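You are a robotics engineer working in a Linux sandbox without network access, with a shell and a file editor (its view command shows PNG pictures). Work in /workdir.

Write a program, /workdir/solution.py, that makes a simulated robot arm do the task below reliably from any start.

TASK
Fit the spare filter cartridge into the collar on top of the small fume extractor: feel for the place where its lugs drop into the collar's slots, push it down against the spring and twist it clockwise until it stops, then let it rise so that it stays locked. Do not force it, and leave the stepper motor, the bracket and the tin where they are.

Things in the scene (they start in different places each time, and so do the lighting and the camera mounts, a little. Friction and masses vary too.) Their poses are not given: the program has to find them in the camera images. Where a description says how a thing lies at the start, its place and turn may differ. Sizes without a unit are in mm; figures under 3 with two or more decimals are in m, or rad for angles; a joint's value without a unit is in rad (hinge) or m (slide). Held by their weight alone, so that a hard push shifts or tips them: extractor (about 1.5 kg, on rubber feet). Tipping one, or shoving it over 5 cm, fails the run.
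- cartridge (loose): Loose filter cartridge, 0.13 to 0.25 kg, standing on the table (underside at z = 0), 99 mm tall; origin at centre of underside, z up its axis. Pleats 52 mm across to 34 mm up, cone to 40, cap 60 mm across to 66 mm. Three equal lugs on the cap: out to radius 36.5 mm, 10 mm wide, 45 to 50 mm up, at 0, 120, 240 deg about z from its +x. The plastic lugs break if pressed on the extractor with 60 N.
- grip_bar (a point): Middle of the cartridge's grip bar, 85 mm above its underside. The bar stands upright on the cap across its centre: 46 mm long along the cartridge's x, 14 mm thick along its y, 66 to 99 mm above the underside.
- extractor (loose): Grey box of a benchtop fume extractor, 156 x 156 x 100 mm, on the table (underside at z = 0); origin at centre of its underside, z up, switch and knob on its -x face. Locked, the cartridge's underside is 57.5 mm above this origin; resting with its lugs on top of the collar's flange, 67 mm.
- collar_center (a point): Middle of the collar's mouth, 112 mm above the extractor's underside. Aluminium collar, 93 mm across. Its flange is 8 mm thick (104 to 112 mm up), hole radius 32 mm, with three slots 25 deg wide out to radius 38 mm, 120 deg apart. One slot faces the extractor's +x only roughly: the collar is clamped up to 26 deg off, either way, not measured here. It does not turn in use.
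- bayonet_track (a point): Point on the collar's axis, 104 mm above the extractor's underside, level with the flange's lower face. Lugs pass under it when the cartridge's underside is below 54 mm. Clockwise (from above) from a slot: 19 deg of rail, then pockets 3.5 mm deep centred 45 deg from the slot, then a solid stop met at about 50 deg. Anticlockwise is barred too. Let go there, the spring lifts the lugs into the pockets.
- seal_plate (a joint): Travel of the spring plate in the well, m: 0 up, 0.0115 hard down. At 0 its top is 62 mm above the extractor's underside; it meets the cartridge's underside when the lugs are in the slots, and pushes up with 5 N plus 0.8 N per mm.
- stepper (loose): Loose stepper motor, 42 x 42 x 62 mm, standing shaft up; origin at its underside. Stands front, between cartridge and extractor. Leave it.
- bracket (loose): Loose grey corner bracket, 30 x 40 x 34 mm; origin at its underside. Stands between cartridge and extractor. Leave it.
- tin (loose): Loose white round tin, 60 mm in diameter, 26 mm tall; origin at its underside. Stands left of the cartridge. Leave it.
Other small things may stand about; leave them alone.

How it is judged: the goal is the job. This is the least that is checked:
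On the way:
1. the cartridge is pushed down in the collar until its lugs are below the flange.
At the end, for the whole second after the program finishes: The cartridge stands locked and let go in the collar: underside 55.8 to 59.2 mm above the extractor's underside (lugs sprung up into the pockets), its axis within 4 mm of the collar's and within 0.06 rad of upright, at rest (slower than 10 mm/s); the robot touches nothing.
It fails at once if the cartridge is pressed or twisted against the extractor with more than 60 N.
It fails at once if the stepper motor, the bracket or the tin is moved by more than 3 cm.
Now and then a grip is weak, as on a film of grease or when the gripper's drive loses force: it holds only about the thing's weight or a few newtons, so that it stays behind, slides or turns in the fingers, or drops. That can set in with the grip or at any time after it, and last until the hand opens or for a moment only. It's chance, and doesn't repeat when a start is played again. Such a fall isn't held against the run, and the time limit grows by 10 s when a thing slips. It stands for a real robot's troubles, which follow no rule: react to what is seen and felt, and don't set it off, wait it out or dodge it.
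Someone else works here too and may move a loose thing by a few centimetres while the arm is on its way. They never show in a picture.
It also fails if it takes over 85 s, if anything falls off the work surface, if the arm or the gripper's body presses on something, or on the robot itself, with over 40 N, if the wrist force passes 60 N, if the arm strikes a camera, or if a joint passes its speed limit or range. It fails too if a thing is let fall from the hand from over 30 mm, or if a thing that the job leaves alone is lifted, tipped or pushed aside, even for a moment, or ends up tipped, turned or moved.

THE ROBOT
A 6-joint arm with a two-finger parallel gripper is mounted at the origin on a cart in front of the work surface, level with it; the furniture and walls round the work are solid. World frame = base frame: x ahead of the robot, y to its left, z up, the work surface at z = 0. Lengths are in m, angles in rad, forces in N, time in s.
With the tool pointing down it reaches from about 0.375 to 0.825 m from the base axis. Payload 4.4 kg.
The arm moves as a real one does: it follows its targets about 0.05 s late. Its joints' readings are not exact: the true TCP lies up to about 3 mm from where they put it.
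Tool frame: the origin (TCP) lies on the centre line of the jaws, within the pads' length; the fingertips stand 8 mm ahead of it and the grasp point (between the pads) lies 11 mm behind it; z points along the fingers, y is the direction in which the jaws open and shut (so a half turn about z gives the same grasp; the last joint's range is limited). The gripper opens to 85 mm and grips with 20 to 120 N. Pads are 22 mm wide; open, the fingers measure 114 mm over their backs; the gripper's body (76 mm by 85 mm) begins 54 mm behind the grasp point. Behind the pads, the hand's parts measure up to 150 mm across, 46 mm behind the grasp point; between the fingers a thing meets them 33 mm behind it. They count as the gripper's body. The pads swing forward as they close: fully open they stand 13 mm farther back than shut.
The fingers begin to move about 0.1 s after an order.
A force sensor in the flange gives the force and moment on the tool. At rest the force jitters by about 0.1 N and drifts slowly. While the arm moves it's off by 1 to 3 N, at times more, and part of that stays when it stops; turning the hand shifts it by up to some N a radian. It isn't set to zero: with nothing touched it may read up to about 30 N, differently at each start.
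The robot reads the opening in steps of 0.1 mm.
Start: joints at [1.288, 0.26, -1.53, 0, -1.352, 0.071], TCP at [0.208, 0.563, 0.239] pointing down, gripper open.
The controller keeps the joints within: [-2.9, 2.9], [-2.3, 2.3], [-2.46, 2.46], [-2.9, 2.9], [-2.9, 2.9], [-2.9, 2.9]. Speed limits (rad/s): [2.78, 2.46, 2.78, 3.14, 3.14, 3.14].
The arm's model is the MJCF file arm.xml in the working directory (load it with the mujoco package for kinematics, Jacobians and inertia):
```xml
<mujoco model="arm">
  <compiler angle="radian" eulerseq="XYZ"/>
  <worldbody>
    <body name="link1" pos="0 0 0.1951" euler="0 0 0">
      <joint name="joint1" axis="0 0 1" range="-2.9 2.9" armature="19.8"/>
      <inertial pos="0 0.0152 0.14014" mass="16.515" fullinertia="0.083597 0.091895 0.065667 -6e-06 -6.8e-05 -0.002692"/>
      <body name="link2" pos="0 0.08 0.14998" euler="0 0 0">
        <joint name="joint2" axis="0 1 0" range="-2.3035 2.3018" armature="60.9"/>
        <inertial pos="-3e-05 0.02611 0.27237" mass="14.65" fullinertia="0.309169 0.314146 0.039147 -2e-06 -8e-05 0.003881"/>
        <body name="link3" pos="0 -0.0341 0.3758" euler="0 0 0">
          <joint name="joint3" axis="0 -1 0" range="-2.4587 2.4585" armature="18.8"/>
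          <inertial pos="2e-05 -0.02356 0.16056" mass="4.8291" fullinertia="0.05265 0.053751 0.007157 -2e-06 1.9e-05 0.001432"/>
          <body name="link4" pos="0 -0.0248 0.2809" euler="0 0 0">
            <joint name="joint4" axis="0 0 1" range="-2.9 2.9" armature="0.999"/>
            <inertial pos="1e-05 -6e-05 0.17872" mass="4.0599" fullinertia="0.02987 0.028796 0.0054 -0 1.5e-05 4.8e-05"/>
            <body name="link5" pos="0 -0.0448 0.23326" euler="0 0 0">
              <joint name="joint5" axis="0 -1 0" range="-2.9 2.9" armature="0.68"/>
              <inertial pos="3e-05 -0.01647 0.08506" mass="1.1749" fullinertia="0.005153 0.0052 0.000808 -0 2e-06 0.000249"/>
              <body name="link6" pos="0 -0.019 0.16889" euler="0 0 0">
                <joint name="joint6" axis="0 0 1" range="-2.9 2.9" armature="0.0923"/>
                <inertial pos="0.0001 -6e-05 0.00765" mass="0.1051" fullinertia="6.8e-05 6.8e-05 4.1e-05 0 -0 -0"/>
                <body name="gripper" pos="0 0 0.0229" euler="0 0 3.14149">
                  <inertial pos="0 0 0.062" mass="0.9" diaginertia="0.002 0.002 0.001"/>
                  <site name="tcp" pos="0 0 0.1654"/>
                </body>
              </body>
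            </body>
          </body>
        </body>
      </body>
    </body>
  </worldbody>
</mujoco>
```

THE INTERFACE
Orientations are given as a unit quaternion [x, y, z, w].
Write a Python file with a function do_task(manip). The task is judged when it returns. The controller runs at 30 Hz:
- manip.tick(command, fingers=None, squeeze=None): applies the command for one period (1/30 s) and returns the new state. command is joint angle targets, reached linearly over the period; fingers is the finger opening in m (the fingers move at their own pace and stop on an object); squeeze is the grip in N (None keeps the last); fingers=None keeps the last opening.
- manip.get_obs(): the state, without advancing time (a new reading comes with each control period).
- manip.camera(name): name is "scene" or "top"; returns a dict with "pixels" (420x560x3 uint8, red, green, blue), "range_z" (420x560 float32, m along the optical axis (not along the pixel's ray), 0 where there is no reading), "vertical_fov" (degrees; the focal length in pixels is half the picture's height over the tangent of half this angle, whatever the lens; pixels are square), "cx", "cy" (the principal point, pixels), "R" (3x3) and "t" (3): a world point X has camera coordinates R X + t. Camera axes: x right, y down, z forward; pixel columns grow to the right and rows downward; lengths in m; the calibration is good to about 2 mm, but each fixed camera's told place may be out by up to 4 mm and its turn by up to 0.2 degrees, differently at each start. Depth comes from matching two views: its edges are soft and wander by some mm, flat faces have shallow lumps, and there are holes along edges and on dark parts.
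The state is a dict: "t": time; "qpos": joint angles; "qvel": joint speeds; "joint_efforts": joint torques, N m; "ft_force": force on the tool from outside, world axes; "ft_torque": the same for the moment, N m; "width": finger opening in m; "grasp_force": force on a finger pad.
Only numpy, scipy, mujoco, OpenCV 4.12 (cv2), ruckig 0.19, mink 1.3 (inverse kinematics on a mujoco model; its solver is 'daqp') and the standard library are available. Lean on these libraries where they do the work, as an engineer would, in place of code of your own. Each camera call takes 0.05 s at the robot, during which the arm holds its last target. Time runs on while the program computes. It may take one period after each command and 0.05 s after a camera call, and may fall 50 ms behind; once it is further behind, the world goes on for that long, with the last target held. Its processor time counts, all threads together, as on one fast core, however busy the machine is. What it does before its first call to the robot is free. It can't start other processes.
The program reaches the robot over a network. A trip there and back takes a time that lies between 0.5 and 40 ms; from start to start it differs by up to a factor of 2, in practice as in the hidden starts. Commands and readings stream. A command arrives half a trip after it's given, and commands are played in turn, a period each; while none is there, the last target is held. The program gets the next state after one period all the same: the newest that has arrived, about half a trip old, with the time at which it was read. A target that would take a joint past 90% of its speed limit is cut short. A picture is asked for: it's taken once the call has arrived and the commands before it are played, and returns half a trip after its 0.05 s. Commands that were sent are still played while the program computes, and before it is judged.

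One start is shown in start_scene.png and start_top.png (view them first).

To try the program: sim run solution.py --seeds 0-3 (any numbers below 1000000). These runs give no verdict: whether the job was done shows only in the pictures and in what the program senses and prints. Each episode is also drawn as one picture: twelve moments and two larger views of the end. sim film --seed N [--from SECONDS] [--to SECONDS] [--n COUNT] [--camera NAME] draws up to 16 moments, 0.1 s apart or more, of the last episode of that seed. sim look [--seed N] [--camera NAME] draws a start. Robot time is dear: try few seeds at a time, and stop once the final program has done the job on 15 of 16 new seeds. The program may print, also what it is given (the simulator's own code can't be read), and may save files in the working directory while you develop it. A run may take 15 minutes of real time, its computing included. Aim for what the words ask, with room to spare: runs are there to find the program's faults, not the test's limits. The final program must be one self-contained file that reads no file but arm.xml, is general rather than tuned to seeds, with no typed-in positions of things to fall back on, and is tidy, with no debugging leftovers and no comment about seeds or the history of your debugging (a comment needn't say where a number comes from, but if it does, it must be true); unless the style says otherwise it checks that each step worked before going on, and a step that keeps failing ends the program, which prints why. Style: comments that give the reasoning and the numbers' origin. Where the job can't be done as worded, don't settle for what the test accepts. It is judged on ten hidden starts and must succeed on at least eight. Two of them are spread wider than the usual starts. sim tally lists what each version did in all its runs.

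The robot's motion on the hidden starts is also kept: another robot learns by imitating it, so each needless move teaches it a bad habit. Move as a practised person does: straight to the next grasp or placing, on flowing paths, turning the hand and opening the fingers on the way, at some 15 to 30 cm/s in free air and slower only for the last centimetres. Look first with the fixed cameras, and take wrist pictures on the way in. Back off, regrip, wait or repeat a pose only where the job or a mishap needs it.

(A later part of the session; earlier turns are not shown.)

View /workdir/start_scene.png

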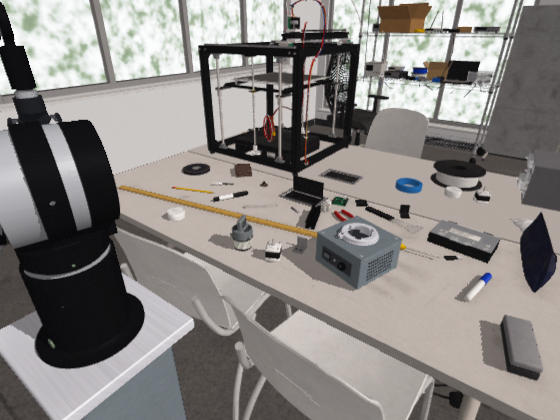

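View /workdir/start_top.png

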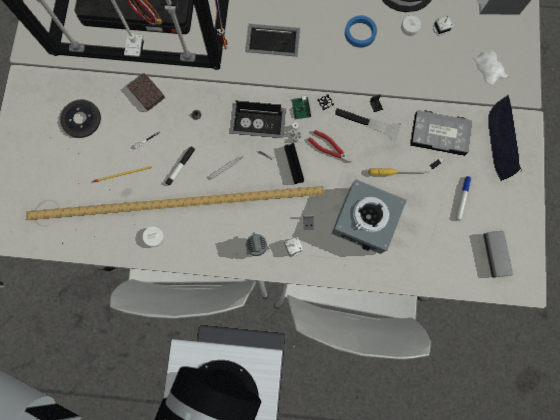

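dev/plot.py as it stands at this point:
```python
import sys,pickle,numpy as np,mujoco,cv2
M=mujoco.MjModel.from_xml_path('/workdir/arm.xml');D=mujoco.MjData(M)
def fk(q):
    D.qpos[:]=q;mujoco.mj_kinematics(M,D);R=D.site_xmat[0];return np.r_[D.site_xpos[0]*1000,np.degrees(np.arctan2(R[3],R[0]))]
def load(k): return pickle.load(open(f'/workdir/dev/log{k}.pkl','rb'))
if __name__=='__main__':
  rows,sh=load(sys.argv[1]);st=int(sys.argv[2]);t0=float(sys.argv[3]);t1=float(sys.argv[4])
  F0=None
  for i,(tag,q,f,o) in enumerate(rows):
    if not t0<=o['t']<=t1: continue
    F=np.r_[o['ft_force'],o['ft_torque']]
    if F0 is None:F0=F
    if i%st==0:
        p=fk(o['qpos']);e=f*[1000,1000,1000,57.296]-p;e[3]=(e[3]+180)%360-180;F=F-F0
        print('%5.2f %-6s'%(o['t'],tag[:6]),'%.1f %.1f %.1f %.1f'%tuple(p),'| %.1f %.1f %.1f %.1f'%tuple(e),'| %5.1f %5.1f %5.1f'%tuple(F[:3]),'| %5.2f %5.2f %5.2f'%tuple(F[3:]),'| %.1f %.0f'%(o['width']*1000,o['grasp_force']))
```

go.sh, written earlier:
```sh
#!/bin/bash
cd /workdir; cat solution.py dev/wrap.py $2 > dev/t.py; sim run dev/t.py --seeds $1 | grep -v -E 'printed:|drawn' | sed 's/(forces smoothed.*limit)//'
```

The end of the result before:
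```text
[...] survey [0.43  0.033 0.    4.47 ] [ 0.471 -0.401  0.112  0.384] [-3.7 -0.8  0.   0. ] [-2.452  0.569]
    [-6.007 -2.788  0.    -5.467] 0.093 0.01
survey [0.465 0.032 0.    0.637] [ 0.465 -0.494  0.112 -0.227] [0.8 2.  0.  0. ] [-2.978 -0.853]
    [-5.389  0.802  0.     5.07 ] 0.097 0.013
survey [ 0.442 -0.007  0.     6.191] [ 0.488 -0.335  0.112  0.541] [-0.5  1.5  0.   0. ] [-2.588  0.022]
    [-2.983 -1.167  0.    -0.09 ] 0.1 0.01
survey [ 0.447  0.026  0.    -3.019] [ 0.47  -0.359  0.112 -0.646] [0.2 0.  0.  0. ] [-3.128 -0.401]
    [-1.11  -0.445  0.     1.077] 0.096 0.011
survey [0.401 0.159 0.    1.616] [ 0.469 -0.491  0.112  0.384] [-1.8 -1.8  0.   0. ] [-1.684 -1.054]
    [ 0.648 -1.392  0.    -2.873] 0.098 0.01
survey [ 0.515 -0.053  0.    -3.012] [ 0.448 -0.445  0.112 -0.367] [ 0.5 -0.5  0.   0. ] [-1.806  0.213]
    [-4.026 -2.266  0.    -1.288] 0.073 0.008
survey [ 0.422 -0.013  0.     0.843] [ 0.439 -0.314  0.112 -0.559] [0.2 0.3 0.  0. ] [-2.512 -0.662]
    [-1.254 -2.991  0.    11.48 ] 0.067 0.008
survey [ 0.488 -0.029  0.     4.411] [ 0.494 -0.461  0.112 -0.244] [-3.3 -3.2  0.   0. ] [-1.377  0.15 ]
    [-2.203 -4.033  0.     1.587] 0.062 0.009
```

```bash
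cd /workdir; dev/go.sh 0-3
```

```text
seed 0: stopped at 15.39 s: the force at the wrist passed 60 N (15.39 s, 0.06 s of it while the program computed)
  peaks : {'wrist_N': 61.6, 'joint_speed': 0.29}
    survey [ 0.496  0.165  0.    -3.125] [ 0.503 -0.516  0.112 -0.052] [-0.2 -1.5  0.   0. ] [-3.167 -0.995]
    shift [-6.004  0.631  0.    18.959]
    box [-0.216  0.183  0.    -0.37 ]
    held [ -4.388 -10.695 -76.306] 1.8044512648226116 [ -3.788  -9.691 -76.041] -1.6223480792104434 1.7685130703548904
    guided [0. 0.]
    bottom 46.61578403620089
    log 94041 low grip 10.4-15.3 n=150
seed 1: stopped at 14.18 s: the force at the wrist passed 60 N (14.18 s, 0.05 s of it while the program computed)
  peaks : {'wrist_N': 60.51, 'joint_speed': 0.23}
    survey [0.483 0.035 0.    4.174] [ 0.504 -0.472  0.112  0.14 ] [ 0.  -1.8  0.   0. ] [-0.684 -1.589]
    shift [-3.215 -3.089  0.    -8.332]
    box [ 0.05  -0.089  0.     0.153]
    held [ -3.623  -2.587 -78.513] 1.6725116449597732 [ -3.261  -1.626 -78.338] -1.4689650959276501 1.6482989607922722
    guided [0. 0.]
    bottom 49.89454889007466
    log 105043 
seed 2: stopped at 13.93 s: the force at the wrist passed 60 N (13.93 s, 0.06 s of it while the program computed)
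  peaks : {'wrist_N': 60.9, 'joint_speed': 0.31}; upsets: ['cartridge was moved 19 mm at 2.7 s']
    survey [ 0.487  0.023  0.    -2.809] [ 0.53  -0.339  0.112 -0.192] [-4.   0.7  0.   0. ] [-0.633 -0.745]
    shift [ 13.928 -13.62    0.     -5.281]
      3.3 s  the cartridge has been moved
    box [-0.026 -0.08   0.    -0.447]
    held [ -5.221   1.363 -78.404] 2.1442461728376196 [ -5.698   0.802 -78.616] 1.0858418508185026 2.1356612480463033
    guided [0. 0.]
    bottom 49.91403062252109
    log 91895 
seed 3: stopped at 14.29 s: the force at the wrist passed 60 N (14.29 s, 0.05 s of it while the program computed)
  peaks : {'wrist_N': 60.98, 'joint_speed': 0.23}; upsets: ['cartridge was moved 25 mm at 1.7 s']
    survey [0.462 0.095 0.    3.9  ] [ 0.525 -0.457  0.112 -0.297] [-2.2  1.3  0.   0. ] [-1.685  0.133]
    shift [-12.668  17.18    0.     -4.178]
      2.9 s  the cartridge has been moved
    box [-0.008 -0.113  0.     0.236]
    held [ -2.671   1.384 -78.334] 1.9661993408310388 [ -1.648   2.249 -78.087] -1.9252474586978383 1.9201734991920278
    guided [0. 0.]
    bottom 49.904020661929366
    log 99701 
4 run
```

```bash
cd /workdir; python dev/plot.py 105043 2 3.1 11;python dev/plot.py 105043 1 11 15 | awk 'NR%2==0 || NR>60'; python dev/plot.py 94041 3 9 16
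```

```text
 3.24 pick   481.8 33.6 127.1 58.9 | 1.0 1.9 0.9 0.2 |  -0.0   0.4  -0.5 | -0.02  0.00  0.02 | 60.0 0
 3.31 pick   481.7 33.6 126.9 58.9 | 1.0 1.9 0.7 0.2 |   0.0   0.4  -0.3 | -0.01  0.00  0.02 | 60.0 0
 3.38 pick   481.9 33.6 126.7 58.9 | 0.8 1.8 -0.3 0.2 |  -0.3   0.3  -0.1 | -0.01 -0.01  0.00 | 60.0 0
 3.44 pick   482.5 33.7 125.9 58.9 | 0.3 1.7 -2.2 0.2 |  -0.0   0.1   0.8 | -0.00 -0.01 -0.00 | 60.0 0
 3.51 pick   483.1 33.8 123.7 58.9 | -0.3 1.6 -4.4 0.2 |  -0.5   0.5   0.3 | -0.02 -0.01  0.01 | 60.0 0
 3.58 pick   483.2 34.0 119.5 58.9 | -0.4 1.5 -6.1 0.2 |   0.0   0.1  -0.2 | -0.02 -0.02  0.01 | 60.0 0
 3.64 pick   483.0 34.4 113.5 59.0 | -0.2 1.1 -6.9 0.1 |   0.7  -0.1  -1.3 | -0.02 -0.01  0.01 | 60.0 0
 3.71 pick   482.7 34.7 106.6 59.0 | 0.1 0.7 -7.2 0.1 |   0.0   0.3  -0.7 | -0.03  0.01  0.02 | 60.0 0
 3.77 pick   482.6 35.0 99.5 59.1 | 0.2 0.4 -6.9 0.1 |   0.1   0.9  -0.5 | -0.02  0.03 -0.00 | 60.0 0
 3.84 pick   482.6 35.2 92.8 59.1 | 0.1 0.2 -6.1 0.0 |  -0.3   0.6  -0.7 | -0.01 -0.00  0.02 | 60.0 0
 3.91 pick   482.7 35.3 86.9 59.1 | 0.1 0.1 -4.7 0.0 |  -1.1   0.2  -0.4 | -0.01 -0.00  0.03 | 60.0 0
 3.98 pick   482.7 35.4 82.5 59.1 | 0.0 0.1 -2.9 0.0 |  -0.8   0.4  -1.3 | -0.02 -0.01  0.02 | 60.0 0
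 4.04 pick   482.7 35.4 79.7 59.1 | 0.0 0.0 -1.4 0.0 |  -0.4   0.8  -0.5 | -0.01  0.01  0.02 | 60.0 0
 4.11 pick   482.8 35.5 78.5 59.1 | -0.0 -0.0 -0.5 0.0 |   0.3   0.6  -0.8 | -0.01  0.01  0.01 | 60.0 0
 4.17 pick   482.8 35.5 78.1 59.1 | -0.1 -0.0 -0.1 0.0 |  -0.0   0.3  -0.4 | -0.02 -0.01  0.01 | 60.0 0
 4.24 pick   482.8 35.5 78.1 59.1 | -0.1 -0.0 -0.1 0.0 |  -0.0   0.5  -0.4 | -0.03  0.01  0.01 | 60.0 0
 4.31 pick   482.7 35.5 77.9 59.1 | 0.0 -0.0 0.1 0.0 |   0.1   0.2  -0.6 | -0.02 -0.00  0.02 | 55.4 0
 4.38 pick   482.6 35.5 77.8 59.1 | 0.1 -0.0 0.2 0.0 |  -0.1   0.5  -0.4 | -0.02 -0.01  0.02 | 45.6 0
 4.44 pick   482.6 35.5 77.6 59.1 | 0.2 -0.0 0.4 0.0 |  -0.3   0.2  -0.5 | -0.01  0.01  0.01 | 35.5 0
 4.51 pick   482.6 35.4 77.6 59.1 | 0.2 0.0 0.4 0.0 |  -0.3   0.2  -0.7 | -0.02 -0.01  0.01 | 25.5 0
 4.58 pick   482.5 35.5 77.6 59.1 | 0.2 0.0 0.4 0.0 |  -0.3   0.5  -0.1 |  0.01  0.07  0.01 | 15.5 0
 4.64 pick   482.5 35.5 77.6 59.1 | 0.2 0.0 0.4 0.0 |  -0.3   0.3  -1.8 | -0.00 -0.01  0.03 | 13.2 51
 4.71 carry  482.5 35.5 77.6 59.1 | 0.2 0.0 0.4 0.0 |  -0.3  -0.1  -2.0 | -0.03  0.01  0.02 | 13.2 51
 4.78 carry  482.5 35.5 77.6 59.1 | 0.2 -0.0 0.9 0.0 |  -0.3   0.4  -1.8 | -0.01 -0.00  0.02 | 13.2 51
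 4.84 carry  482.6 35.5 77.8 59.1 | 0.1 -0.0 2.5 0.0 |   0.6   0.3  -2.3 | -0.01 -0.11  0.01 | 13.2 51
 4.91 carry  481.7 35.3 79.1 59.1 | 1.1 0.1 5.2 0.0 |  -0.6  -0.1  -2.7 | -0.03  0.04  0.00 | 13.2 51
 4.97 carry  481.5 35.3 83.0 59.1 | 1.2 0.2 7.9 0.0 |  -0.4  -0.5  -2.4 | -0.03  0.02 -0.00 | 13.2 51
 5.04 carry  482.0 35.4 90.0 59.1 | 0.7 0.1 10.2 0.0 |  -0.7   0.5  -2.4 | -0.01  0.01  0.02 | 13.2 51
 5.11 carry  482.5 35.5 99.7 59.1 | 0.2 -0.0 12.4 0.0 |   0.2   0.3  -2.4 | -0.02 -0.01  0.01 | 13.2 51
 5.17 carry  482.8 35.5 111.5 59.1 | -0.0 -0.0 15.1 0.0 |  -0.2  -0.6  -2.2 | -0.03 -0.03  0.01 | 13.2 51
 5.24 carry  482.3 35.4 125.1 59.1 | 0.5 -0.2 18.3 0.0 |   0.4   1.4  -3.8 | -0.02 -0.00 -0.00 | 13.2 51
 5.31 carry  481.4 35.2 140.5 59.2 | 1.4 -2.1 20.9 0.0 |  -0.8   0.6  -2.4 |  0.01  0.00  0.01 | 13.2 51
 5.38 carry  480.8 33.6 157.3 59.3 | 2.2 -5.4 22.1 -0.0 |  -0.6   0.4  -3.9 |  0.04  0.00  0.01 | 13.2 51
 5.44 carry  480.8 29.5 174.6 59.4 | 2.7 -9.5 21.4 -0.0 |   0.5   1.0  -2.4 |  0.06  0.02  0.01 | 13.2 51
 5.51 carry  481.2 22.3 191.3 59.7 | 2.7 -14.4 18.7 -0.1 |   0.1   1.2  -1.2 |  0.07 -0.01 -0.00 | 13.2 51
 5.58 carry  482.1 11.4 206.2 60.0 | 2.4 -19.0 14.1 -0.1 |   1.5   1.4  -1.3 |  0.05  0.01  0.01 | 13.2 51
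 5.64 carry  483.5 -2.6 218.1 60.4 | 1.8 -22.3 8.8 -0.2 |   1.3   1.4  -1.7 |  0.03 -0.01  0.02 | 13.2 51
 5.71 carry  485.0 -18.8 226.4 60.8 | 1.1 -24.3 3.7 -0.2 |  -0.7   0.3  -2.9 |  0.01 -0.00  0.01 | 13.2 51
 5.78 carry  486.5 -36.3 231.5 61.1 | 0.3 -25.4 -0.4 -0.3 |  -0.2   1.6  -1.8 | -0.02  0.01  0.02 | 13.2 51
 5.84 carry  488.3 -54.5 234.3 61.5 | -0.6 -25.7 -3.6 -0.3 |   0.7   0.7  -1.2 |  0.00 -0.01  0.01 | 13.2 51
 5.91 carry  489.6 -73.1 235.7 61.8 | -1.1 -25.7 -5.3 -0.3 |  -1.0   1.9  -2.6 | -0.00 -0.00  0.02 | 13.2 51
 5.97 carry  490.6 -92.0 236.6 62.1 | -1.3 -25.4 -6.6 -0.3 |  -1.8  -0.0  -2.2 | -0.01  0.02  0.01 | 13.2 51
 6.04 carry  491.3 -110.9 237.0 62.4 | -1.2 -25.0 -7.4 -0.3 |   0.4  -0.4  -0.8 | -0.03  0.01  0.02 | 13.2 51
 6.11 carry  491.8 -129.8 236.9 62.7 | -1.0 -24.7 -7.6 -0.2 |  -0.1   2.1  -1.8 | -0.01  0.01  0.02 | 13.2 51
 6.17 carry  492.2 -148.5 236.4 63.0 | -0.6 -24.5 -7.5 -0.2 |  -0.2   0.5  -1.4 | -0.02  0.03  0.02 | 13.2 51
 6.24 carry  492.8 -167.3 235.8 63.3 | -0.4 -24.3 -7.2 -0.2 |   0.2   1.7  -0.7 | -0.04 -0.03  0.02 | 13.2 51
 6.31 carry  492.6 -185.7 235.1 63.6 | 0.6 -24.5 -6.9 -0.1 |   0.2   0.5  -2.6 | -0.02  0.03  0.01 | 13.2 51
 6.38 carry  493.4 -204.3 234.5 63.9 | 0.5 -24.4 -6.7 -0.1 |  -1.0   1.5  -2.3 | -0.02  0.02  0.01 | 13.2 51
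 6.44 carry  494.6 -223.0 234.0 64.2 | 0.2 -24.3 -6.6 -0.1 |   1.2   1.1  -1.8 | -0.02  0.01  0.02 | 13.2 51
 6.51 carry  495.9 -241.7 233.6 64.5 | -0.3 -24.1 -6.5 -0.1 |   0.7   0.0  -2.0 | -0.01  0.00  0.04 | 13.2 51
 6.58 carry  496.9 -260.4 233.2 64.8 | -0.5 -24.0 -6.5 -0.1 |  -1.0   1.3  -1.0 |  0.00  0.01  0.01 | 13.2 51
 6.64 carry  497.8 -278.9 232.9 65.2 | -0.7 -24.0 -6.6 -0.1 |  -0.1   0.1  -1.7 | -0.02  0.00  0.03 | 13.2 51
 6.71 carry  498.8 -297.6 232.5 65.5 | -0.9 -24.0 -6.6 -0.1 |  -1.5  -1.9   0.1 | -0.02 -0.01  0.03 | 13.2 51
 6.78 carry  499.7 -316.1 232.2 65.8 | -1.0 -24.0 -6.7 -0.1 |  -0.5   1.3  -2.6 | -0.02  0.01  0.01 | 13.2 51
 6.84 carry  500.7 -334.7 231.9 66.1 | -1.2 -24.0 -6.7 -0.1 |   0.3   1.8  -4.1 | -0.01 -0.01  0.02 | 13.2 51
 6.91 carry  501.6 -353.3 231.6 66.5 | -1.3 -24.0 -6.8 -0.1 |  -0.7   0.6  -2.7 | -0.00 -0.01  0.02 | 13.2 51
 6.97 carry  502.5 -371.8 231.3 66.8 | -1.4 -23.8 -6.9 -0.1 |  -0.7   1.6  -1.3 | -0.00  0.01  0.02 | 13.2 51
 7.04 carry  503.4 -390.2 231.1 67.1 | -1.6 -22.9 -6.9 -0.1 |   1.3   1.2  -2.3 | -0.03 -0.01  0.01 | 13.2 51
 7.11 carry  504.3 -407.8 230.8 67.4 | -1.8 -21.1 -6.9 -0.1 |  -0.1   2.3  -1.1 | -0.05  0.01  0.03 | 13.2 51
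 7.17 carry  505.1 -423.7 230.5 67.7 | -2.1 -18.3 -6.9 -0.1 |  -0.5   0.9  -2.3 | -0.06 -0.01  0.02 | 13.2 51
 7.24 carry  505.8 -437.4 230.2 67.9 | -2.4 -15.3 -6.8 -0.2 |   0.3  -0.6  -2.8 | -0.08 -0.02  0.03 | 13.2 51
 7.31 carry  506.5 -448.5 229.9 68.0 | -2.7 -12.0 -6.7 -0.2 |  -0.2  -0.6  -1.5 | -0.06 -0.02  0.03 | 13.2 51
 7.38 carry  507.0 -457.2 229.5 68.2 | -3.0 -8.7 -6.5 -0.2 |   0.1  -0.2  -1.4 | -0.07 -0.03  0.00 | 13.2 51
 7.44 carry  507.1 -463.3 228.9 68.2 | -3.0 -5.3 -5.9 -0.2 |   0.3   0.6  -1.1 | -0.06 -0.01  0.03 | 13.2 51
 7.51 carry  506.8 -467.0 227.7 68.2 | -2.6 -2.6 -4.7 -0.2 |   0.4  -0.2  -1.1 | -0.04 -0.00  0.04 | 13.2 51
 7.58 carry  506.1 -468.8 226.1 68.1 | -1.9 -1.0 -3.1 -0.1 |   0.5   0.3  -1.6 | -0.07 -0.02  0.03 | 13.2 51
 7.64 carry  505.3 -469.5 224.6 68.1 | -1.1 -0.3 -1.6 -0.1 |   0.6   0.4  -1.7 | -0.02 -0.02  0.02 | 13.2 51
 7.78 enter  504.4 -469.9 222.7 68.0 | -0.2 0.1 0.2 -0.0 |   0.9   0.3  -1.4 | -0.00 -0.01  0.02 | 13.2 51
 7.85 enter  504.3 -470.0 222.4 68.0 | 0.0 0.2 0.0 0.0 |   0.7   0.8  -1.5 | -0.02 -0.02  0.02 | 13.2 51
 7.92 enter  504.3 -470.0 222.0 68.0 | 0.3 0.2 -0.9 0.0 |   0.6   0.4  -1.3 | -0.02 -0.02 -0.01 | 13.2 51
 7.98 enter  504.6 -470.3 221.2 68.0 | 0.5 0.7 -2.6 0.0 |   0.9   0.3  -0.5 | -0.02 -0.03  0.01 | 13.2 51
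 8.05 enter  505.2 -470.7 219.0 67.9 | 0.6 1.3 -4.0 0.1 |   0.3   1.1  -1.6 | -0.03 -0.03  0.02 | 13.2 51
 8.12 enter  505.5 -470.6 215.5 67.9 | 1.0 1.3 -4.6 0.1 |   0.6   0.7  -1.0 | -0.03 -0.01  0.03 | 13.2 51
 8.18 enter  506.0 -470.1 211.2 67.9 | 1.0 0.9 -4.6 0.1 |   0.9   0.5  -1.8 | -0.01 -0.02  0.03 | 13.2 51
 8.25 enter  506.7 -469.6 206.9 68.0 | 0.8 0.6 -4.3 0.0 |  -0.2   0.9  -2.0 | -0.02 -0.02  0.03 | 13.2 51
 8.32 enter  507.3 -469.3 203.0 68.0 | 0.5 0.3 -3.5 0.0 |   0.1   0.2  -1.9 | -0.03 -0.02  0.02 | 13.2 51
 8.38 enter  507.6 -469.1 199.8 68.0 | 0.2 0.1 -2.5 0.0 |   0.4   0.5  -1.2 |  0.00 -0.01  0.03 | 13.2 51
 8.45 enter  507.8 -469.1 197.5 68.0 | 0.0 0.1 -1.9 0.0 |   1.0   0.8  -2.3 | -0.02 -0.02  0.03 | 13.2 51
 8.52 enter  507.9 -469.1 196.0 68.0 | -0.1 0.1 -1.6 0.0 |   0.1   0.7  -1.5 | -0.03 -0.03  0.04 | 13.2 51
 8.58 enter  507.9 -469.1 194.6 68.0 | -0.1 0.0 -1.6 -0.0 |   0.6   0.9  -1.8 | -0.01 -0.01  0.03 | 13.2 51
 8.65 enter  507.9 -469.0 193.2 68.0 | -0.1 0.0 -1.5 -0.0 |   0.3   0.7  -1.7 | -0.01 -0.03  0.03 | 13.2 51
 8.72 enter  507.8 -469.0 191.7 68.0 | -0.0 -0.0 -1.3 -0.0 |   0.4   0.5  -1.9 | -0.01 -0.01  0.03 | 13.2 51
 8.78 enter  507.8 -468.9 190.2 68.0 | 0.0 -0.1 -1.2 -0.0 |   0.8   0.8  -1.9 | -0.01 -0.02  0.04 | 13.2 51
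 8.85 enter  507.8 -468.9 188.8 68.0 | 0.0 -0.1 -1.2 -0.0 |   0.7   0.4  -1.5 | -0.02 -0.02  0.03 | 13.2 51
 8.92 enter  507.8 -468.9 187.5 68.0 | 0.0 -0.1 -1.2 -0.0 |  -0.2   0.8  -1.7 | -0.01 -0.01  0.02 | 13.2 51
 8.98 enter  507.8 -469.0 186.3 68.0 | -0.0 -0.1 -1.3 -0.0 |   0.4   0.7  -1.8 | -0.03 -0.01  0.02 | 13.2 51
 9.05 enter  507.9 -469.0 185.0 68.0 | -0.0 -0.0 -1.7 -0.0 |   1.1   0.6  -1.9 | -0.01 -0.01  0.02 | 13.2 51
 9.12 enter  507.9 -469.0 183.3 68.0 | -0.1 -0.0 -2.4 -0.0 |   0.5   0.2  -1.3 | -0.03 -0.01  0.02 | 13.2 51
 9.18 enter  507.9 -469.0 181.1 68.0 | -0.1 0.0 -3.0 -0.0 |   1.0   0.5  -1.1 | -0.01 -0.01  0.02 | 13.2 51
 9.25 enter  507.9 -469.0 178.3 68.0 | -0.1 0.0 -3.2 -0.0 |   1.2   0.9  -1.3 | -0.01 -0.04  0.02 | 13.2 51
 9.32 enter  507.8 -469.0 175.2 68.0 | -0.0 -0.0 -3.1 -0.0 |   0.6   1.0  -1.9 | -0.01 -0.02  0.02 | 13.2 51
 9.38 enter  507.8 -469.0 172.2 68.0 | -0.0 -0.0 -3.1 -0.0 |  -0.2   0.4  -1.8 | -0.01 -0.02  0.03 | 13.2 51
 9.45 enter  507.9 -469.0 169.2 68.0 | -0.0 -0.0 -3.0 -0.0 |   0.4   0.8  -1.7 | -0.01 -0.02  0.02 | 13.2 51
 9.52 enter  507.9 -469.0 166.2 68.0 | -0.0 -0.0 -2.6 -0.0 |   0.5   0.7  -1.5 | -0.01 -0.01  0.03 | 13.2 51
 9.58 enter  507.8 -469.0 163.7 68.0 | 0.0 -0.1 -2.0 -0.0 |   0.4   1.3  -1.1 |  0.01 -0.02  0.03 | 13.2 51
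 9.65 enter  507.8 -469.0 161.7 68.0 | -0.0 -0.1 -1.6 -0.0 |   0.9   0.3  -1.6 | -0.01 -0.02  0.02 | 13.2 51
 9.72 enter  507.8 -469.0 160.1 68.0 | -0.0 -0.0 -1.3 -0.0 |   0.9   0.7  -1.4 | -0.01 -0.02  0.01 | 13.2 51
 9.78 enter  507.8 -469.0 158.8 68.0 | -0.0 -0.0 -1.1 -0.0 |   0.5   0.3  -1.2 | -0.01 -0.02  0.03 | 13.2 51
 9.85 enter  507.8 -469.0 157.8 68.0 | -0.0 -0.0 -0.9 -0.0 |   0.2   0.5  -1.4 | -0.02 -0.03  0.03 | 13.2 51
 9.92 enter  507.8 -469.0 156.8 68.0 | -0.0 -0.0 -0.9 -0.0 |   0.1   0.5  -1.8 | -0.03 -0.02  0.01 | 13.2 51
 9.98 enter  507.8 -469.0 155.9 68.0 | -0.0 -0.0 -0.8 -0.0 |   0.5   0.7  -2.0 | -0.03 -0.02  0.02 | 13.2 51
10.05 enter  507.8 -469.0 155.0 68.0 | 0.0 -0.1 -0.8 -0.0 |   0.9   0.7  -1.3 | -0.02 -0.02  0.01 | 13.2 51
10.12 enter  507.8 -469.0 154.2 68.0 | 0.0 -0.1 -0.7 -0.0 |   0.7   0.3  -1.6 | -0.02 -0.02  0.03 | 13.2 51
10.18 enter  507.8 -469.0 153.4 68.0 | 0.0 -0.1 -0.7 -0.0 |   0.9   0.7  -1.1 | -0.01 -0.02  0.01 | 13.2 51
10.25 enter  507.8 -469.0 152.6 68.0 | -0.0 -0.0 -0.7 -0.0 |   0.9   0.3  -1.6 | -0.02 -0.01  0.01 | 13.2 51
10.32 enter  507.8 -469.0 151.9 68.0 | -0.0 -0.0 -0.7 -0.0 |   1.1   0.1  -1.6 | -0.02 -0.04  0.02 | 13.2 51
10.38 enter  507.8 -469.0 151.2 68.0 | -0.0 -0.0 -0.7 -0.0 |   1.0   0.3  -1.6 | -0.02 -0.01  0.02 | 13.2 51
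10.45 enter  507.8 -469.0 150.5 68.0 | -0.0 -0.0 -0.7 -0.0 |   0.9   0.7  -1.1 | -0.02 -0.03  0.01 | 13.2 51
10.52 enter  507.8 -469.0 149.8 68.0 | -0.0 -0.0 -0.7 -0.0 |   1.1   0.3  -1.5 | -0.01 -0.02  0.02 | 13.2 51
10.58 enter  507.8 -469.0 149.2 68.0 | -0.0 -0.0 -0.7 -0.0 |   1.0   0.8  -1.7 | -0.03 -0.01  0.04 | 13.2 51
10.65 enter  507.8 -469.0 148.5 68.0 | -0.0 -0.0 -0.6 -0.0 |   0.9   0.6  -1.7 | -0.02 -0.00  0.02 | 13.2 51
10.72 find_s 507.8 -469.0 147.9 68.0 | -0.0 -0.0 -0.5 -0.0 |   0.6   0.4  -1.7 | -0.01 -0.03  0.03 | 13.2 51
10.78 find_s 507.8 -469.0 147.4 68.0 | -0.0 -0.0 -0.4 -0.0 |   0.9   1.0  -1.9 | -0.01  0.01  0.02 | 13.2 51
10.85 find_s 507.8 -469.0 147.0 68.0 | -0.0 -0.0 -0.5 -0.0 |   0.7   0.9  -1.5 | -0.02 -0.01  0.01 | 13.2 51
10.92 find_s 507.8 -469.0 146.5 68.0 | -0.0 -0.0 -0.5 -0.0 |   1.1   0.7  -1.7 | -0.02 -0.02  0.03 | 13.2 51
10.98 find_s 507.9 -469.0 146.1 68.0 | -0.0 -0.0 -0.5 -0.0 |   1.0   0.6  -1.5 | -0.01 -0.02  0.02 | 13.2 51
11.05 find_s 507.8 -469.0 145.6 68.0 | -0.0 -0.0 -0.5 -0.0 |  -0.1   0.2   0.0 |  0.01  0.01 -0.02 | 13.2 51
11.12 find_s 507.8 -469.0 145.1 68.0 | -0.0 -0.0 -0.5 -0.0 |   0.1  -0.0  -0.1 | -0.01  0.01 -0.00 | 13.2 51
11.18 find_s 507.8 -469.0 144.6 68.0 | -0.0 -0.0 -0.5 -0.0 |  -0.0  -0.0  -0.1 | -0.00  0.01 -0.01 | 13.2 51
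11.25 find_s 507.8 -469.0 144.2 68.0 | -0.0 -0.0 -0.5 -0.0 |   0.0  -0.1  -0.1 | -0.00  0.02 -0.02 | 13.2 51
11.32 find_s 507.9 -469.0 143.7 68.0 | -0.0 -0.0 -0.5 -0.0 |  -0.1   0.2   0.0 | -0.01  0.01 -0.02 | 13.2 51
11.38 find_s 507.8 -469.0 143.2 68.0 | -0.0 -0.0 -0.5 -0.0 |   0.2  -0.2   0.0 |  0.01 -0.01  0.02 | 13.2 51
11.45 find_s 507.8 -469.0 142.8 68.0 | -0.0 -0.0 -0.5 -0.0 |   0.1  -0.4  -0.2 | -0.01  0.01 -0.02 | 13.2 51
11.52 find_s 507.9 -469.0 142.3 68.0 | -0.0 -0.0 -0.5 -0.0 |   0.2  -0.5   0.0 | -0.00  0.02 -0.03 | 13.2 51
11.58 find_s 507.9 -469.0 141.9 68.0 | -0.0 -0.0 -0.5 -0.0 |   0.2  -0.2  -0.0 |  0.00  0.01 -0.02 | 13.2 51
11.65 find_s 507.8 -469.0 141.4 68.0 | -0.0 -0.0 -0.5 -0.0 |  -0.0  -0.4  -0.2 | -0.01  0.02 -0.02 | 13.2 51
11.72 find_s 507.8 -469.0 140.9 68.0 | -0.0 -0.0 -0.5 -0.0 |  -0.1  -0.7  -0.2 |  0.01  0.00 -0.01 | 13.2 51
11.78 find_s 507.8 -469.0 140.5 68.0 | -0.0 -0.0 -0.5 -0.0 |   0.0  -0.3  -0.6 | -0.00  0.02 -0.01 | 13.2 51
11.85 find_s 507.8 -469.0 140.0 68.0 | -0.0 -0.0 -0.5 -0.0 |  -0.4  -0.5   0.2 |  0.02  0.01 -0.02 | 13.2 51
11.92 find_s 507.9 -469.0 139.6 68.0 | -0.0 -0.0 -0.5 -0.0 |  -1.2  -0.5   4.3 | -0.05  0.14 -0.01 | 13.2 52
11.98 find_s 507.9 -469.0 139.3 68.0 | -0.1 0.0 -0.7 -0.0 |  -1.3  -0.7   4.6 |  0.02  0.28 -0.02 | 13.2 52
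12.05 find_s 507.9 -469.1 138.9 68.0 | -0.1 0.0 -0.8 -0.0 |  -1.6  -0.3   4.9 |  0.11  0.33 -0.01 | 13.2 52
12.12 push   508.0 -469.1 138.5 68.0 | -0.1 0.1 -1.1 -0.0 |  -1.6   0.1   5.2 |  0.16  0.33  0.01 | 13.2 52
12.18 push   508.0 -469.1 137.9 68.0 | -0.1 0.1 -1.4 -0.0 |  -1.9   0.1   6.1 |  0.17  0.36 -0.02 | 13.2 52
12.25 push   507.9 -469.1 136.9 68.0 | -0.1 0.1 -1.3 -0.0 |  -1.6   0.3   6.8 |  0.12  0.30  0.00 | 13.2 52
12.32 push   507.9 -469.1 135.8 68.0 | -0.1 0.1 -1.2 -0.0 |  -1.6  -0.2   7.6 |  0.10  0.27 -0.00 | 13.2 52
12.38 push   507.9 -469.1 134.9 68.0 | -0.1 0.1 -1.2 -0.0 |  -1.8  -0.1   8.2 |  0.13  0.33  0.01 | 13.2 52
12.45 push   508.0 -469.1 134.1 68.0 | -0.1 0.1 -1.3 -0.0 |  -2.2   0.1   9.5 |  0.17  0.41  0.00 | 13.2 52
12.52 push   508.0 -469.1 133.2 68.0 | -0.2 0.1 -1.2 -0.0 |  -2.7   0.6  10.7 |  0.18  0.46 -0.00 | 13.2 53
12.58 push   508.0 -469.1 132.5 68.0 | -0.2 0.1 -1.1 -0.0 |  -2.3   0.8  10.4 |  0.20  0.46 -0.01 | 13.2 53
12.65 push   508.0 -469.1 131.9 68.0 | -0.2 0.1 -1.0 -0.0 |  -2.5   0.8  11.4 |  0.21  0.47 -0.01 | 13.2 53
12.72 push   508.0 -469.1 131.4 68.0 | -0.2 0.1 -0.9 -0.0 |  -2.9   0.4  11.7 |  0.20  0.49 -0.01 | 13.2 53
12.78 push   508.0 -469.1 131.0 68.0 | -0.2 0.1 -0.8 -0.0 |  -2.9   0.6  11.8 |  0.20  0.47 -0.01 | 13.2 53
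12.85 push   507.9 -469.1 130.6 68.0 | -0.2 0.1 -0.8 -0.0 |  -2.2   0.7  12.1 |  0.18  0.42  0.00 | 13.2 53
12.92 push   507.9 -469.1 130.3 68.0 | -0.2 0.1 -0.8 -0.0 |  -2.4   0.5  12.4 |  0.17  0.44 -0.00 | 13.2 53
12.98 push   508.0 -469.1 130.0 68.0 | -0.3 0.1 -0.8 -0.0 |  -2.2   0.2  12.3 |  0.17  0.45 -0.00 | 13.2 53
13.02 push   508.0 -469.1 129.8 68.0 | -0.3 0.1 -0.8 -0.0 |  -2.5   0.1  12.5 |  0.19  0.47 -0.01 | 13.2 53
13.05 push   508.0 -469.1 129.7 68.0 | -0.3 0.1 -0.8 -0.0 |  -2.7   0.4  12.8 |  0.20  0.45 -0.01 | 13.2 53
13.08 push   508.0 -469.1 129.5 68.0 | -0.3 0.1 -0.8 -0.0 |  -2.6   0.7  12.8 |  0.19  0.47 -0.00 | 13.2 53
13.12 push   508.0 -469.1 129.4 68.0 | -0.3 0.1 -0.8 -0.0 |  -2.4   0.6  12.9 |  0.19  0.48 -0.01 | 13.2 53
13.15 push   508.0 -469.1 129.2 68.0 | -0.3 0.1 -0.9 -0.0 |  -2.8   0.5  13.1 |  0.21  0.47  0.00 | 13.2 53
13.18 push   507.9 -469.1 129.1 68.0 | -0.3 0.1 -0.9 -0.0 |  -2.6   0.6  13.1 |  0.20  0.50 -0.00 | 13.2 53
13.22 push   508.0 -469.1 129.0 68.0 | -0.3 0.1 -0.9 -0.0 |  -2.4   0.1  13.6 |  0.22  0.52  0.00 | 13.2 53
13.25 push   507.9 -469.1 128.8 68.0 | -0.3 0.1 -0.9 -0.0 |  -2.5   0.7  13.4 |  0.22  0.51 -0.00 | 13.2 53
13.28 push   508.0 -469.1 128.7 68.0 | -0.3 0.1 -1.0 -0.0 |  -2.5   0.8  13.5 |  0.21  0.51  0.00 | 13.2 53
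13.32 push   507.9 -469.1 128.5 68.0 | -0.3 0.1 -1.0 -0.0 |  -2.6   0.8  13.6 |  0.24  0.53  0.01 | 13.2 53
13.35 push   508.0 -469.1 128.4 68.0 | -0.3 0.1 -1.0 -0.0 |  -2.5   0.7  13.7 |  0.24  0.53 -0.01 | 13.2 53
13.38 push   508.0 -469.1 128.2 68.0 | -0.3 0.1 -1.0 -0.0 |  -2.7   0.9  13.8 |  0.24  0.53  0.01 | 13.2 53
13.42 push   508.0 -469.1 128.1 68.0 | -0.4 0.1 -1.0 -0.0 |  -2.8   0.4  13.9 |  0.22  0.53  0.00 | 13.2 53
13.45 push   508.0 -469.1 127.9 68.0 | -0.4 0.2 -1.1 -0.0 |  -2.8   0.4  18.5 |  0.29  0.59 -0.01 | 13.2 54
13.48 push   508.0 -469.1 127.9 68.0 | -0.4 0.2 -1.2 -0.0 |  -3.3   1.0  23.6 |  0.35  0.69 -0.01 | 13.2 55
13.52 push   508.0 -469.2 127.9 68.0 | -0.4 0.2 0.0 -0.0 |  -3.8   1.7  24.1 |  0.44  0.80 -0.01 | 13.2 55
13.55 push   508.0 -469.2 127.9 68.0 | -0.4 0.2 0.0 -0.0 |  -3.6   1.5  23.8 |  0.45  0.80 -0.02 | 13.2 55
13.58 push   508.0 -469.2 127.9 68.0 | -0.4 0.2 -0.0 -0.0 |  -4.0   1.3  20.5 |  0.41  0.79 -0.00 | 13.2 54
13.62 push   508.0 -469.2 127.9 68.0 | -0.4 0.2 0.0 -0.0 |  -3.7   1.4  20.8 |  0.42  0.79  0.00 | 13.2 54
13.65 push   508.0 -469.2 127.9 68.0 | -0.4 0.2 0.1 -0.0 |  -3.5   1.5  21.1 |  0.42  0.80 -0.00 | 13.2 54
13.68 push   508.0 -469.2 127.9 68.0 | -0.4 0.2 0.2 -0.0 |  -3.5   1.5  21.0 |  0.42  0.80 -0.02 | 13.2 54
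13.72 push   508.0 -469.1 127.9 68.0 | -0.4 0.2 0.4 -0.0 |  -4.0   1.2  21.0 |  0.42  0.78 -0.01 | 13.2 54
13.75 push   508.0 -469.2 127.9 68.0 | -0.5 0.2 0.6 -0.0 |  -3.7   1.4  21.2 |  0.41  0.80 -0.00 | 13.2 54
13.78 push   508.0 -469.2 127.9 68.0 | -0.5 0.2 0.8 -0.0 |  -3.8   1.5  21.0 |  0.42  0.79 -0.01 | 13.2 54
13.82 push   508.0 -469.2 127.9 68.0 | -0.4 0.2 1.1 -0.0 |  -3.7   1.5  21.0 |  0.43  0.79 -0.01 | 13.2 54
13.85 push   508.0 -469.2 127.9 68.0 | -0.5 0.2 1.3 -0.0 |  -3.7   1.5  21.0 |  0.43  0.80  0.01 | 13.2 54
13.88 push   508.0 -469.2 127.9 68.0 | -0.5 0.2 1.5 -0.0 |  -3.7   1.3  21.1 |  0.41  0.80 -0.01 | 13.2 54
13.92 push   508.0 -469.2 127.9 68.0 | -0.5 0.2 1.6 -0.0 |  -3.7   1.6  21.2 |  0.42  0.80  0.00 | 13.2 54
13.95 push   508.0 -469.2 127.9 68.0 | -0.5 0.2 1.6 -0.0 |  -3.7   1.4  21.2 |  0.43  0.78  0.00 | 13.2 54
13.98 push   508.0 -469.2 127.9 68.0 | -0.5 0.2 1.7 -0.0 |  -3.6   1.5  21.2 |  0.44  0.80 -0.01 | 13.2 54
14.02 push   508.0 -469.2 127.9 68.0 | -0.4 0.2 1.7 -0.0 |  -3.7   1.4  20.9 |  0.41  0.77  0.00 | 13.2 54
14.05 twist  508.0 -469.2 127.9 68.0 | -0.5 0.2 1.7 -0.2 |  -3.5   1.6  21.0 |  0.42  0.80  0.00 | 13.2 54
14.08 twist  508.0 -469.2 127.9 68.0 | -0.6 0.3 1.7 -0.5 |  -3.3   1.4  21.5 |  0.42  0.79  0.02 | 13.2 54
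14.12 twist  507.9 -469.1 127.8 67.8 | -0.5 0.2 1.8 -0.9 |  -1.2  -0.3  34.9 |  0.08  0.25  0.11 | 13.2 56
14.15 twist  507.8 -469.1 127.5 67.4 | -0.5 0.2 2.1 -1.3 |  -1.6   0.3  63.0 |  0.18  0.43  0.26 | 13.2 60
 9.05 enter  507.5 -505.7 197.2 57.0 | -0.3 0.2 -2.9 0.0 |  -0.3  -0.4  -0.3 |  0.02  0.02 -0.03 | 13.2 49
 9.15 enter  507.4 -505.6 194.7 57.0 | -0.2 0.1 -2.4 -0.0 |   0.5   0.2  -0.1 |  0.01 -0.01 -0.02 | 13.2 49
 9.25 enter  507.2 -505.4 191.7 57.0 | -0.0 -0.1 -1.3 -0.0 |   0.2   0.2  -0.0 |  0.01 -0.01 -0.03 | 13.2 49
 9.35 enter  507.1 -505.3 189.0 57.0 | 0.1 -0.2 -0.7 -0.0 |   0.9   0.3  -0.4 |  0.04 -0.05 -0.03 | 13.2 49
 9.45 enter  507.1 -505.3 187.0 57.0 | 0.0 -0.2 -0.7 -0.0 |   0.3   0.3  -0.3 |  0.02 -0.01 -0.03 | 13.2 49
 9.55 enter  507.2 -505.4 185.4 57.0 | -0.0 -0.1 -1.2 -0.0 |   0.5   0.2  -0.6 |  0.02  0.01 -0.04 | 13.2 49
 9.65 enter  507.3 -505.5 183.2 57.0 | -0.1 -0.0 -2.3 -0.0 |   0.6  -0.5   0.1 | -0.00 -0.00 -0.03 | 13.2 49
 9.75 enter  507.3 -505.5 179.6 57.0 | -0.2 0.0 -3.0 -0.0 |   0.3  -0.4  -0.2 |  0.01 -0.02 -0.01 | 13.2 49
 9.85 enter  507.3 -505.4 174.9 57.0 | -0.1 -0.1 -2.8 -0.0 |   0.5   0.3   0.3 |  0.03 -0.04 -0.04 | 13.2 49
 9.95 enter  507.2 -505.4 170.3 57.0 | -0.0 -0.1 -2.7 -0.0 |   0.1   0.4  -0.3 |  0.02 -0.01 -0.02 | 13.2 49
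10.05 enter  507.2 -505.4 165.8 57.0 | -0.0 -0.1 -2.2 -0.0 |   0.0   1.0  -0.8 |  0.02 -0.01 -0.02 | 13.2 49
10.15 enter  507.2 -505.4 162.3 57.0 | -0.0 -0.1 -1.5 -0.0 |   0.7   1.1  -0.6 |  0.04 -0.02 -0.01 | 13.2 49
10.25 enter  507.2 -505.4 159.9 57.0 | -0.1 -0.1 -1.2 -0.0 |  -0.2   0.4  -0.2 |  0.01 -0.02 -0.03 | 13.2 49
10.35 enter  507.3 -505.4 158.2 57.0 | -0.1 -0.1 -0.9 -0.0 |   0.4  -0.2  -0.5 |  0.03 -0.00 -0.03 | 13.2 49
10.45 enter  507.2 -505.4 156.7 57.0 | -0.0 -0.1 -0.8 -0.0 |   0.3   0.7  -0.6 |  0.03 -0.01 -0.02 | 13.6 24
10.55 enter  507.2 -505.4 155.4 57.0 | -0.0 -0.1 -0.7 -0.0 |   0.5   0.5  -0.2 |  0.03 -0.01 -0.03 | 13.6 23
10.65 enter  507.2 -505.4 154.1 57.0 | -0.0 -0.1 -0.6 -0.0 |   0.7   0.1   0.1 |  0.01 -0.03 -0.04 | 13.6 23
10.75 enter  507.2 -505.4 152.9 57.0 | -0.0 -0.1 -0.6 -0.0 |   0.1   0.2   0.1 |  0.01 -0.01 -0.02 | 13.6 23
10.85 enter  507.2 -505.4 151.8 57.0 | -0.0 -0.1 -0.6 -0.0 |   0.1   0.2  -0.2 |  0.03 -0.02 -0.02 | 13.6 23
10.95 enter  507.2 -505.4 150.8 57.0 | -0.1 -0.1 -0.6 -0.0 |   0.5   0.3  -0.3 |  0.02 -0.02 -0.03 | 13.6 23
11.05 enter  507.2 -505.4 149.8 57.0 | -0.1 -0.1 -0.6 -0.0 |   0.8   0.5  -0.4 |  0.02 -0.01 -0.03 | 13.6 23
11.15 enter  507.2 -505.4 148.8 57.0 | -0.1 -0.1 -0.6 -0.0 |  -0.0   0.3  -0.8 |  0.02 -0.03 -0.03 | 13.6 23
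11.25 find_s 507.2 -505.4 147.9 57.0 | -0.1 -0.1 -0.4 -0.0 |   0.1   0.2  -0.6 |  0.02 -0.02 -0.01 | 13.6 23
11.35 find_s 507.2 -505.4 147.1 57.0 | -0.1 -0.1 -0.4 -0.0 |  -0.2   0.2  -0.6 |  0.01 -0.01 -0.03 | 13.6 23
11.45 find_s 507.3 -505.4 146.5 57.0 | -0.1 -0.1 -0.4 -0.0 |  -0.0   0.2  -0.9 |  0.02 -0.00 -0.03 | 13.6 23
11.55 find_s 507.3 -505.4 145.8 57.0 | -0.1 -0.1 -0.4 -0.0 |   0.3   0.6  -0.5 |  0.02 -0.00 -0.02 | 13.6 23
11.65 find_s 507.2 -505.4 145.1 57.0 | -0.1 -0.1 -0.4 -0.0 |   0.2   0.5  -0.1 |  0.00 -0.01 -0.03 | 13.6 23
11.75 find_s 507.2 -505.4 144.4 57.0 | -0.1 -0.1 -0.4 -0.0 |   0.5  -0.1  -0.2 |  0.01 -0.01 -0.04 | 13.6 23
11.85 find_s 507.2 -505.4 143.7 57.0 | -0.0 -0.1 -0.4 -0.0 |  -0.2   0.0  -0.2 |  0.01  0.08 -0.03 | 13.6 23
11.95 find_s 507.2 -505.4 143.0 57.0 | -0.0 -0.1 -0.4 -0.0 |   0.4   0.1  -0.6 | -0.01  0.12 -0.03 | 13.6 23
12.05 find_s 507.2 -505.4 142.2 57.0 | -0.0 -0.1 -0.4 -0.0 |  -0.5   0.2  -0.6 | -0.01  0.15 -0.04 | 13.6 23
12.15 find_s 507.2 -505.4 141.6 57.0 | -0.0 -0.1 -0.4 -0.0 |  -0.1   0.1  -0.3 | -0.01  0.19 -0.03 | 13.6 23
12.25 find_s 507.2 -505.4 140.9 57.0 | -0.0 -0.1 -0.4 -0.0 |  -0.4   0.6  -0.2 |  0.01  0.18 -0.04 | 13.6 23
12.35 find_s 507.2 -505.4 140.2 57.0 | -0.0 -0.1 -0.4 -0.0 |  -0.5   0.6  -0.2 |  0.03  0.19 -0.04 | 13.6 23
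12.45 find_s 507.3 -505.5 139.5 57.0 | -0.1 -0.0 -0.5 -0.0 |  -1.2   0.3   3.4 |  0.03  0.23 -0.03 | 13.6 23
12.55 find_s 507.3 -505.5 139.0 57.0 | -0.1 0.0 -0.7 -0.0 |  -0.8   1.1   3.6 |  0.16  0.32 -0.03 | 13.6 23
12.65 push   507.3 -505.5 138.4 57.0 | -0.1 0.0 -0.9 -0.0 |  -0.5   1.3   3.6 |  0.21  0.27 -0.03 | 13.6 23
12.75 push   507.3 -505.5 137.1 57.0 | -0.1 0.0 -1.1 -0.0 |  -0.9   0.9   3.8 |  0.18  0.22 -0.03 | 13.6 23
12.85 push   507.3 -505.5 135.6 57.0 | -0.1 -0.0 -0.9 -0.0 |  -0.3   1.0   5.1 |  0.17  0.17 -0.04 | 13.8 23
12.95 push   507.3 -505.5 134.2 57.0 | -0.1 -0.0 -1.0 -0.0 |  -0.6   0.9   6.3 |  0.24  0.24 -0.04 | 13.8 23
13.05 push   507.3 -505.5 133.0 57.0 | -0.1 0.0 -0.9 -0.0 |  -0.4   1.1   7.2 |  0.29  0.29 -0.03 | 13.8 23
13.15 push   507.3 -505.5 132.0 57.0 | -0.1 0.0 -0.8 -0.0 |  -0.3   1.4   7.9 |  0.32  0.31 -0.04 | 13.8 23
13.25 push   507.3 -505.5 131.2 57.0 | -0.1 0.0 -0.7 -0.0 |  -0.8   1.6   8.6 |  0.32  0.33 -0.05 | 13.8 23
13.35 push   507.3 -505.5 130.6 57.0 | -0.1 0.0 -0.6 -0.0 |  -0.8   1.4   9.2 |  0.32  0.31 -0.03 | 13.8 23
13.45 push   507.3 -505.5 130.1 57.0 | -0.1 0.0 -0.6 -0.0 |  -1.4   1.9   9.7 |  0.37  0.34 -0.04 | 13.8 23
13.55 push   507.3 -505.5 129.6 57.0 | -0.1 0.0 -0.6 -0.0 |  -1.3   2.0   9.8 |  0.39  0.35 -0.05 | 13.8 23
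13.65 push   507.3 -505.5 129.2 57.0 | -0.2 0.0 -0.6 -0.0 |  -1.4   1.9   9.9 |  0.40  0.40 -0.05 | 13.8 23
13.75 push   507.3 -505.5 128.7 57.0 | -0.2 0.0 -0.7 -0.0 |  -1.5   2.0  10.5 |  0.43  0.41 -0.04 | 13.8 23
13.85 push   507.4 -505.5 128.3 57.0 | -0.2 0.0 -0.8 -0.0 |  -1.5   2.1  10.8 |  0.44  0.44 -0.04 | 13.8 23
13.95 push   507.4 -505.6 127.8 57.0 | -0.2 0.1 -0.8 -0.0 |  -2.0   2.4  11.3 |  0.45  0.46 -0.04 | 13.8 23
14.05 push   507.4 -505.6 127.4 57.0 | -0.2 0.1 -0.8 -0.0 |  -1.9   2.7  11.5 |  0.50  0.48 -0.04 | 13.8 23
14.15 push   507.4 -505.6 126.9 57.0 | -0.2 0.1 -0.9 -0.0 |  -1.7   2.9  11.9 |  0.50  0.47 -0.04 | 13.8 23
14.25 push   507.4 -505.5 126.5 57.0 | -0.2 0.1 -0.9 -0.0 |  -1.7   2.5  12.4 |  0.51  0.48 -0.04 | 13.8 23
14.35 push   507.4 -505.6 126.0 57.0 | -0.2 0.1 -1.0 -0.0 |  -1.6   2.4  12.7 |  0.52  0.49 -0.04 | 13.8 23
14.45 push   507.4 -505.5 125.5 57.0 | -0.2 0.1 -1.0 -0.0 |  -1.7   2.4  12.9 |  0.50  0.49 -0.04 | 13.8 23
14.55 push   507.4 -505.6 125.1 57.0 | -0.3 0.2 -1.0 -0.0 |  -1.7   2.5  13.4 |  0.53  0.50 -0.04 | 13.8 23
14.65 push   507.4 -505.6 124.7 57.0 | -0.3 0.2 -1.1 -0.0 |  -1.8   2.8  18.3 |  0.63  0.53 -0.06 | 13.8 25
14.75 push   507.4 -505.6 124.6 57.0 | -0.3 0.2 0.0 -0.0 |  -2.4   3.5  21.5 |  0.76  0.68 -0.06 | 13.9 24
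14.85 push   507.4 -505.6 124.6 57.0 | -0.3 0.2 0.1 -0.0 |  -2.3   3.3  19.4 |  0.76  0.69 -0.05 | 13.9 23
14.95 push   507.4 -505.6 124.6 57.0 | -0.3 0.2 0.6 -0.0 |  -2.4   3.5  19.2 |  0.76  0.69 -0.04 | 13.9 23
15.05 push   507.4 -505.6 124.6 57.0 | -0.3 0.2 1.3 -0.0 |  -2.2   3.4  19.5 |  0.74  0.69 -0.04 | 13.9 23
15.15 push   507.4 -505.6 124.6 57.0 | -0.3 0.2 1.7 -0.0 |  -2.6   3.5  19.3 |  0.75  0.68 -0.05 | 13.9 23
15.25 twist  507.4 -505.6 124.6 57.0 | -0.4 0.3 1.7 -0.2 |  -2.3   3.6  19.6 |  0.74  0.69 -0.05 | 13.9 23
15.35 twist  507.2 -505.5 124.0 56.3 | -0.4 0.3 2.3 -1.2 |   1.5   2.7  59.1 |  0.58 -0.08  0.12 | 14.1 38
```

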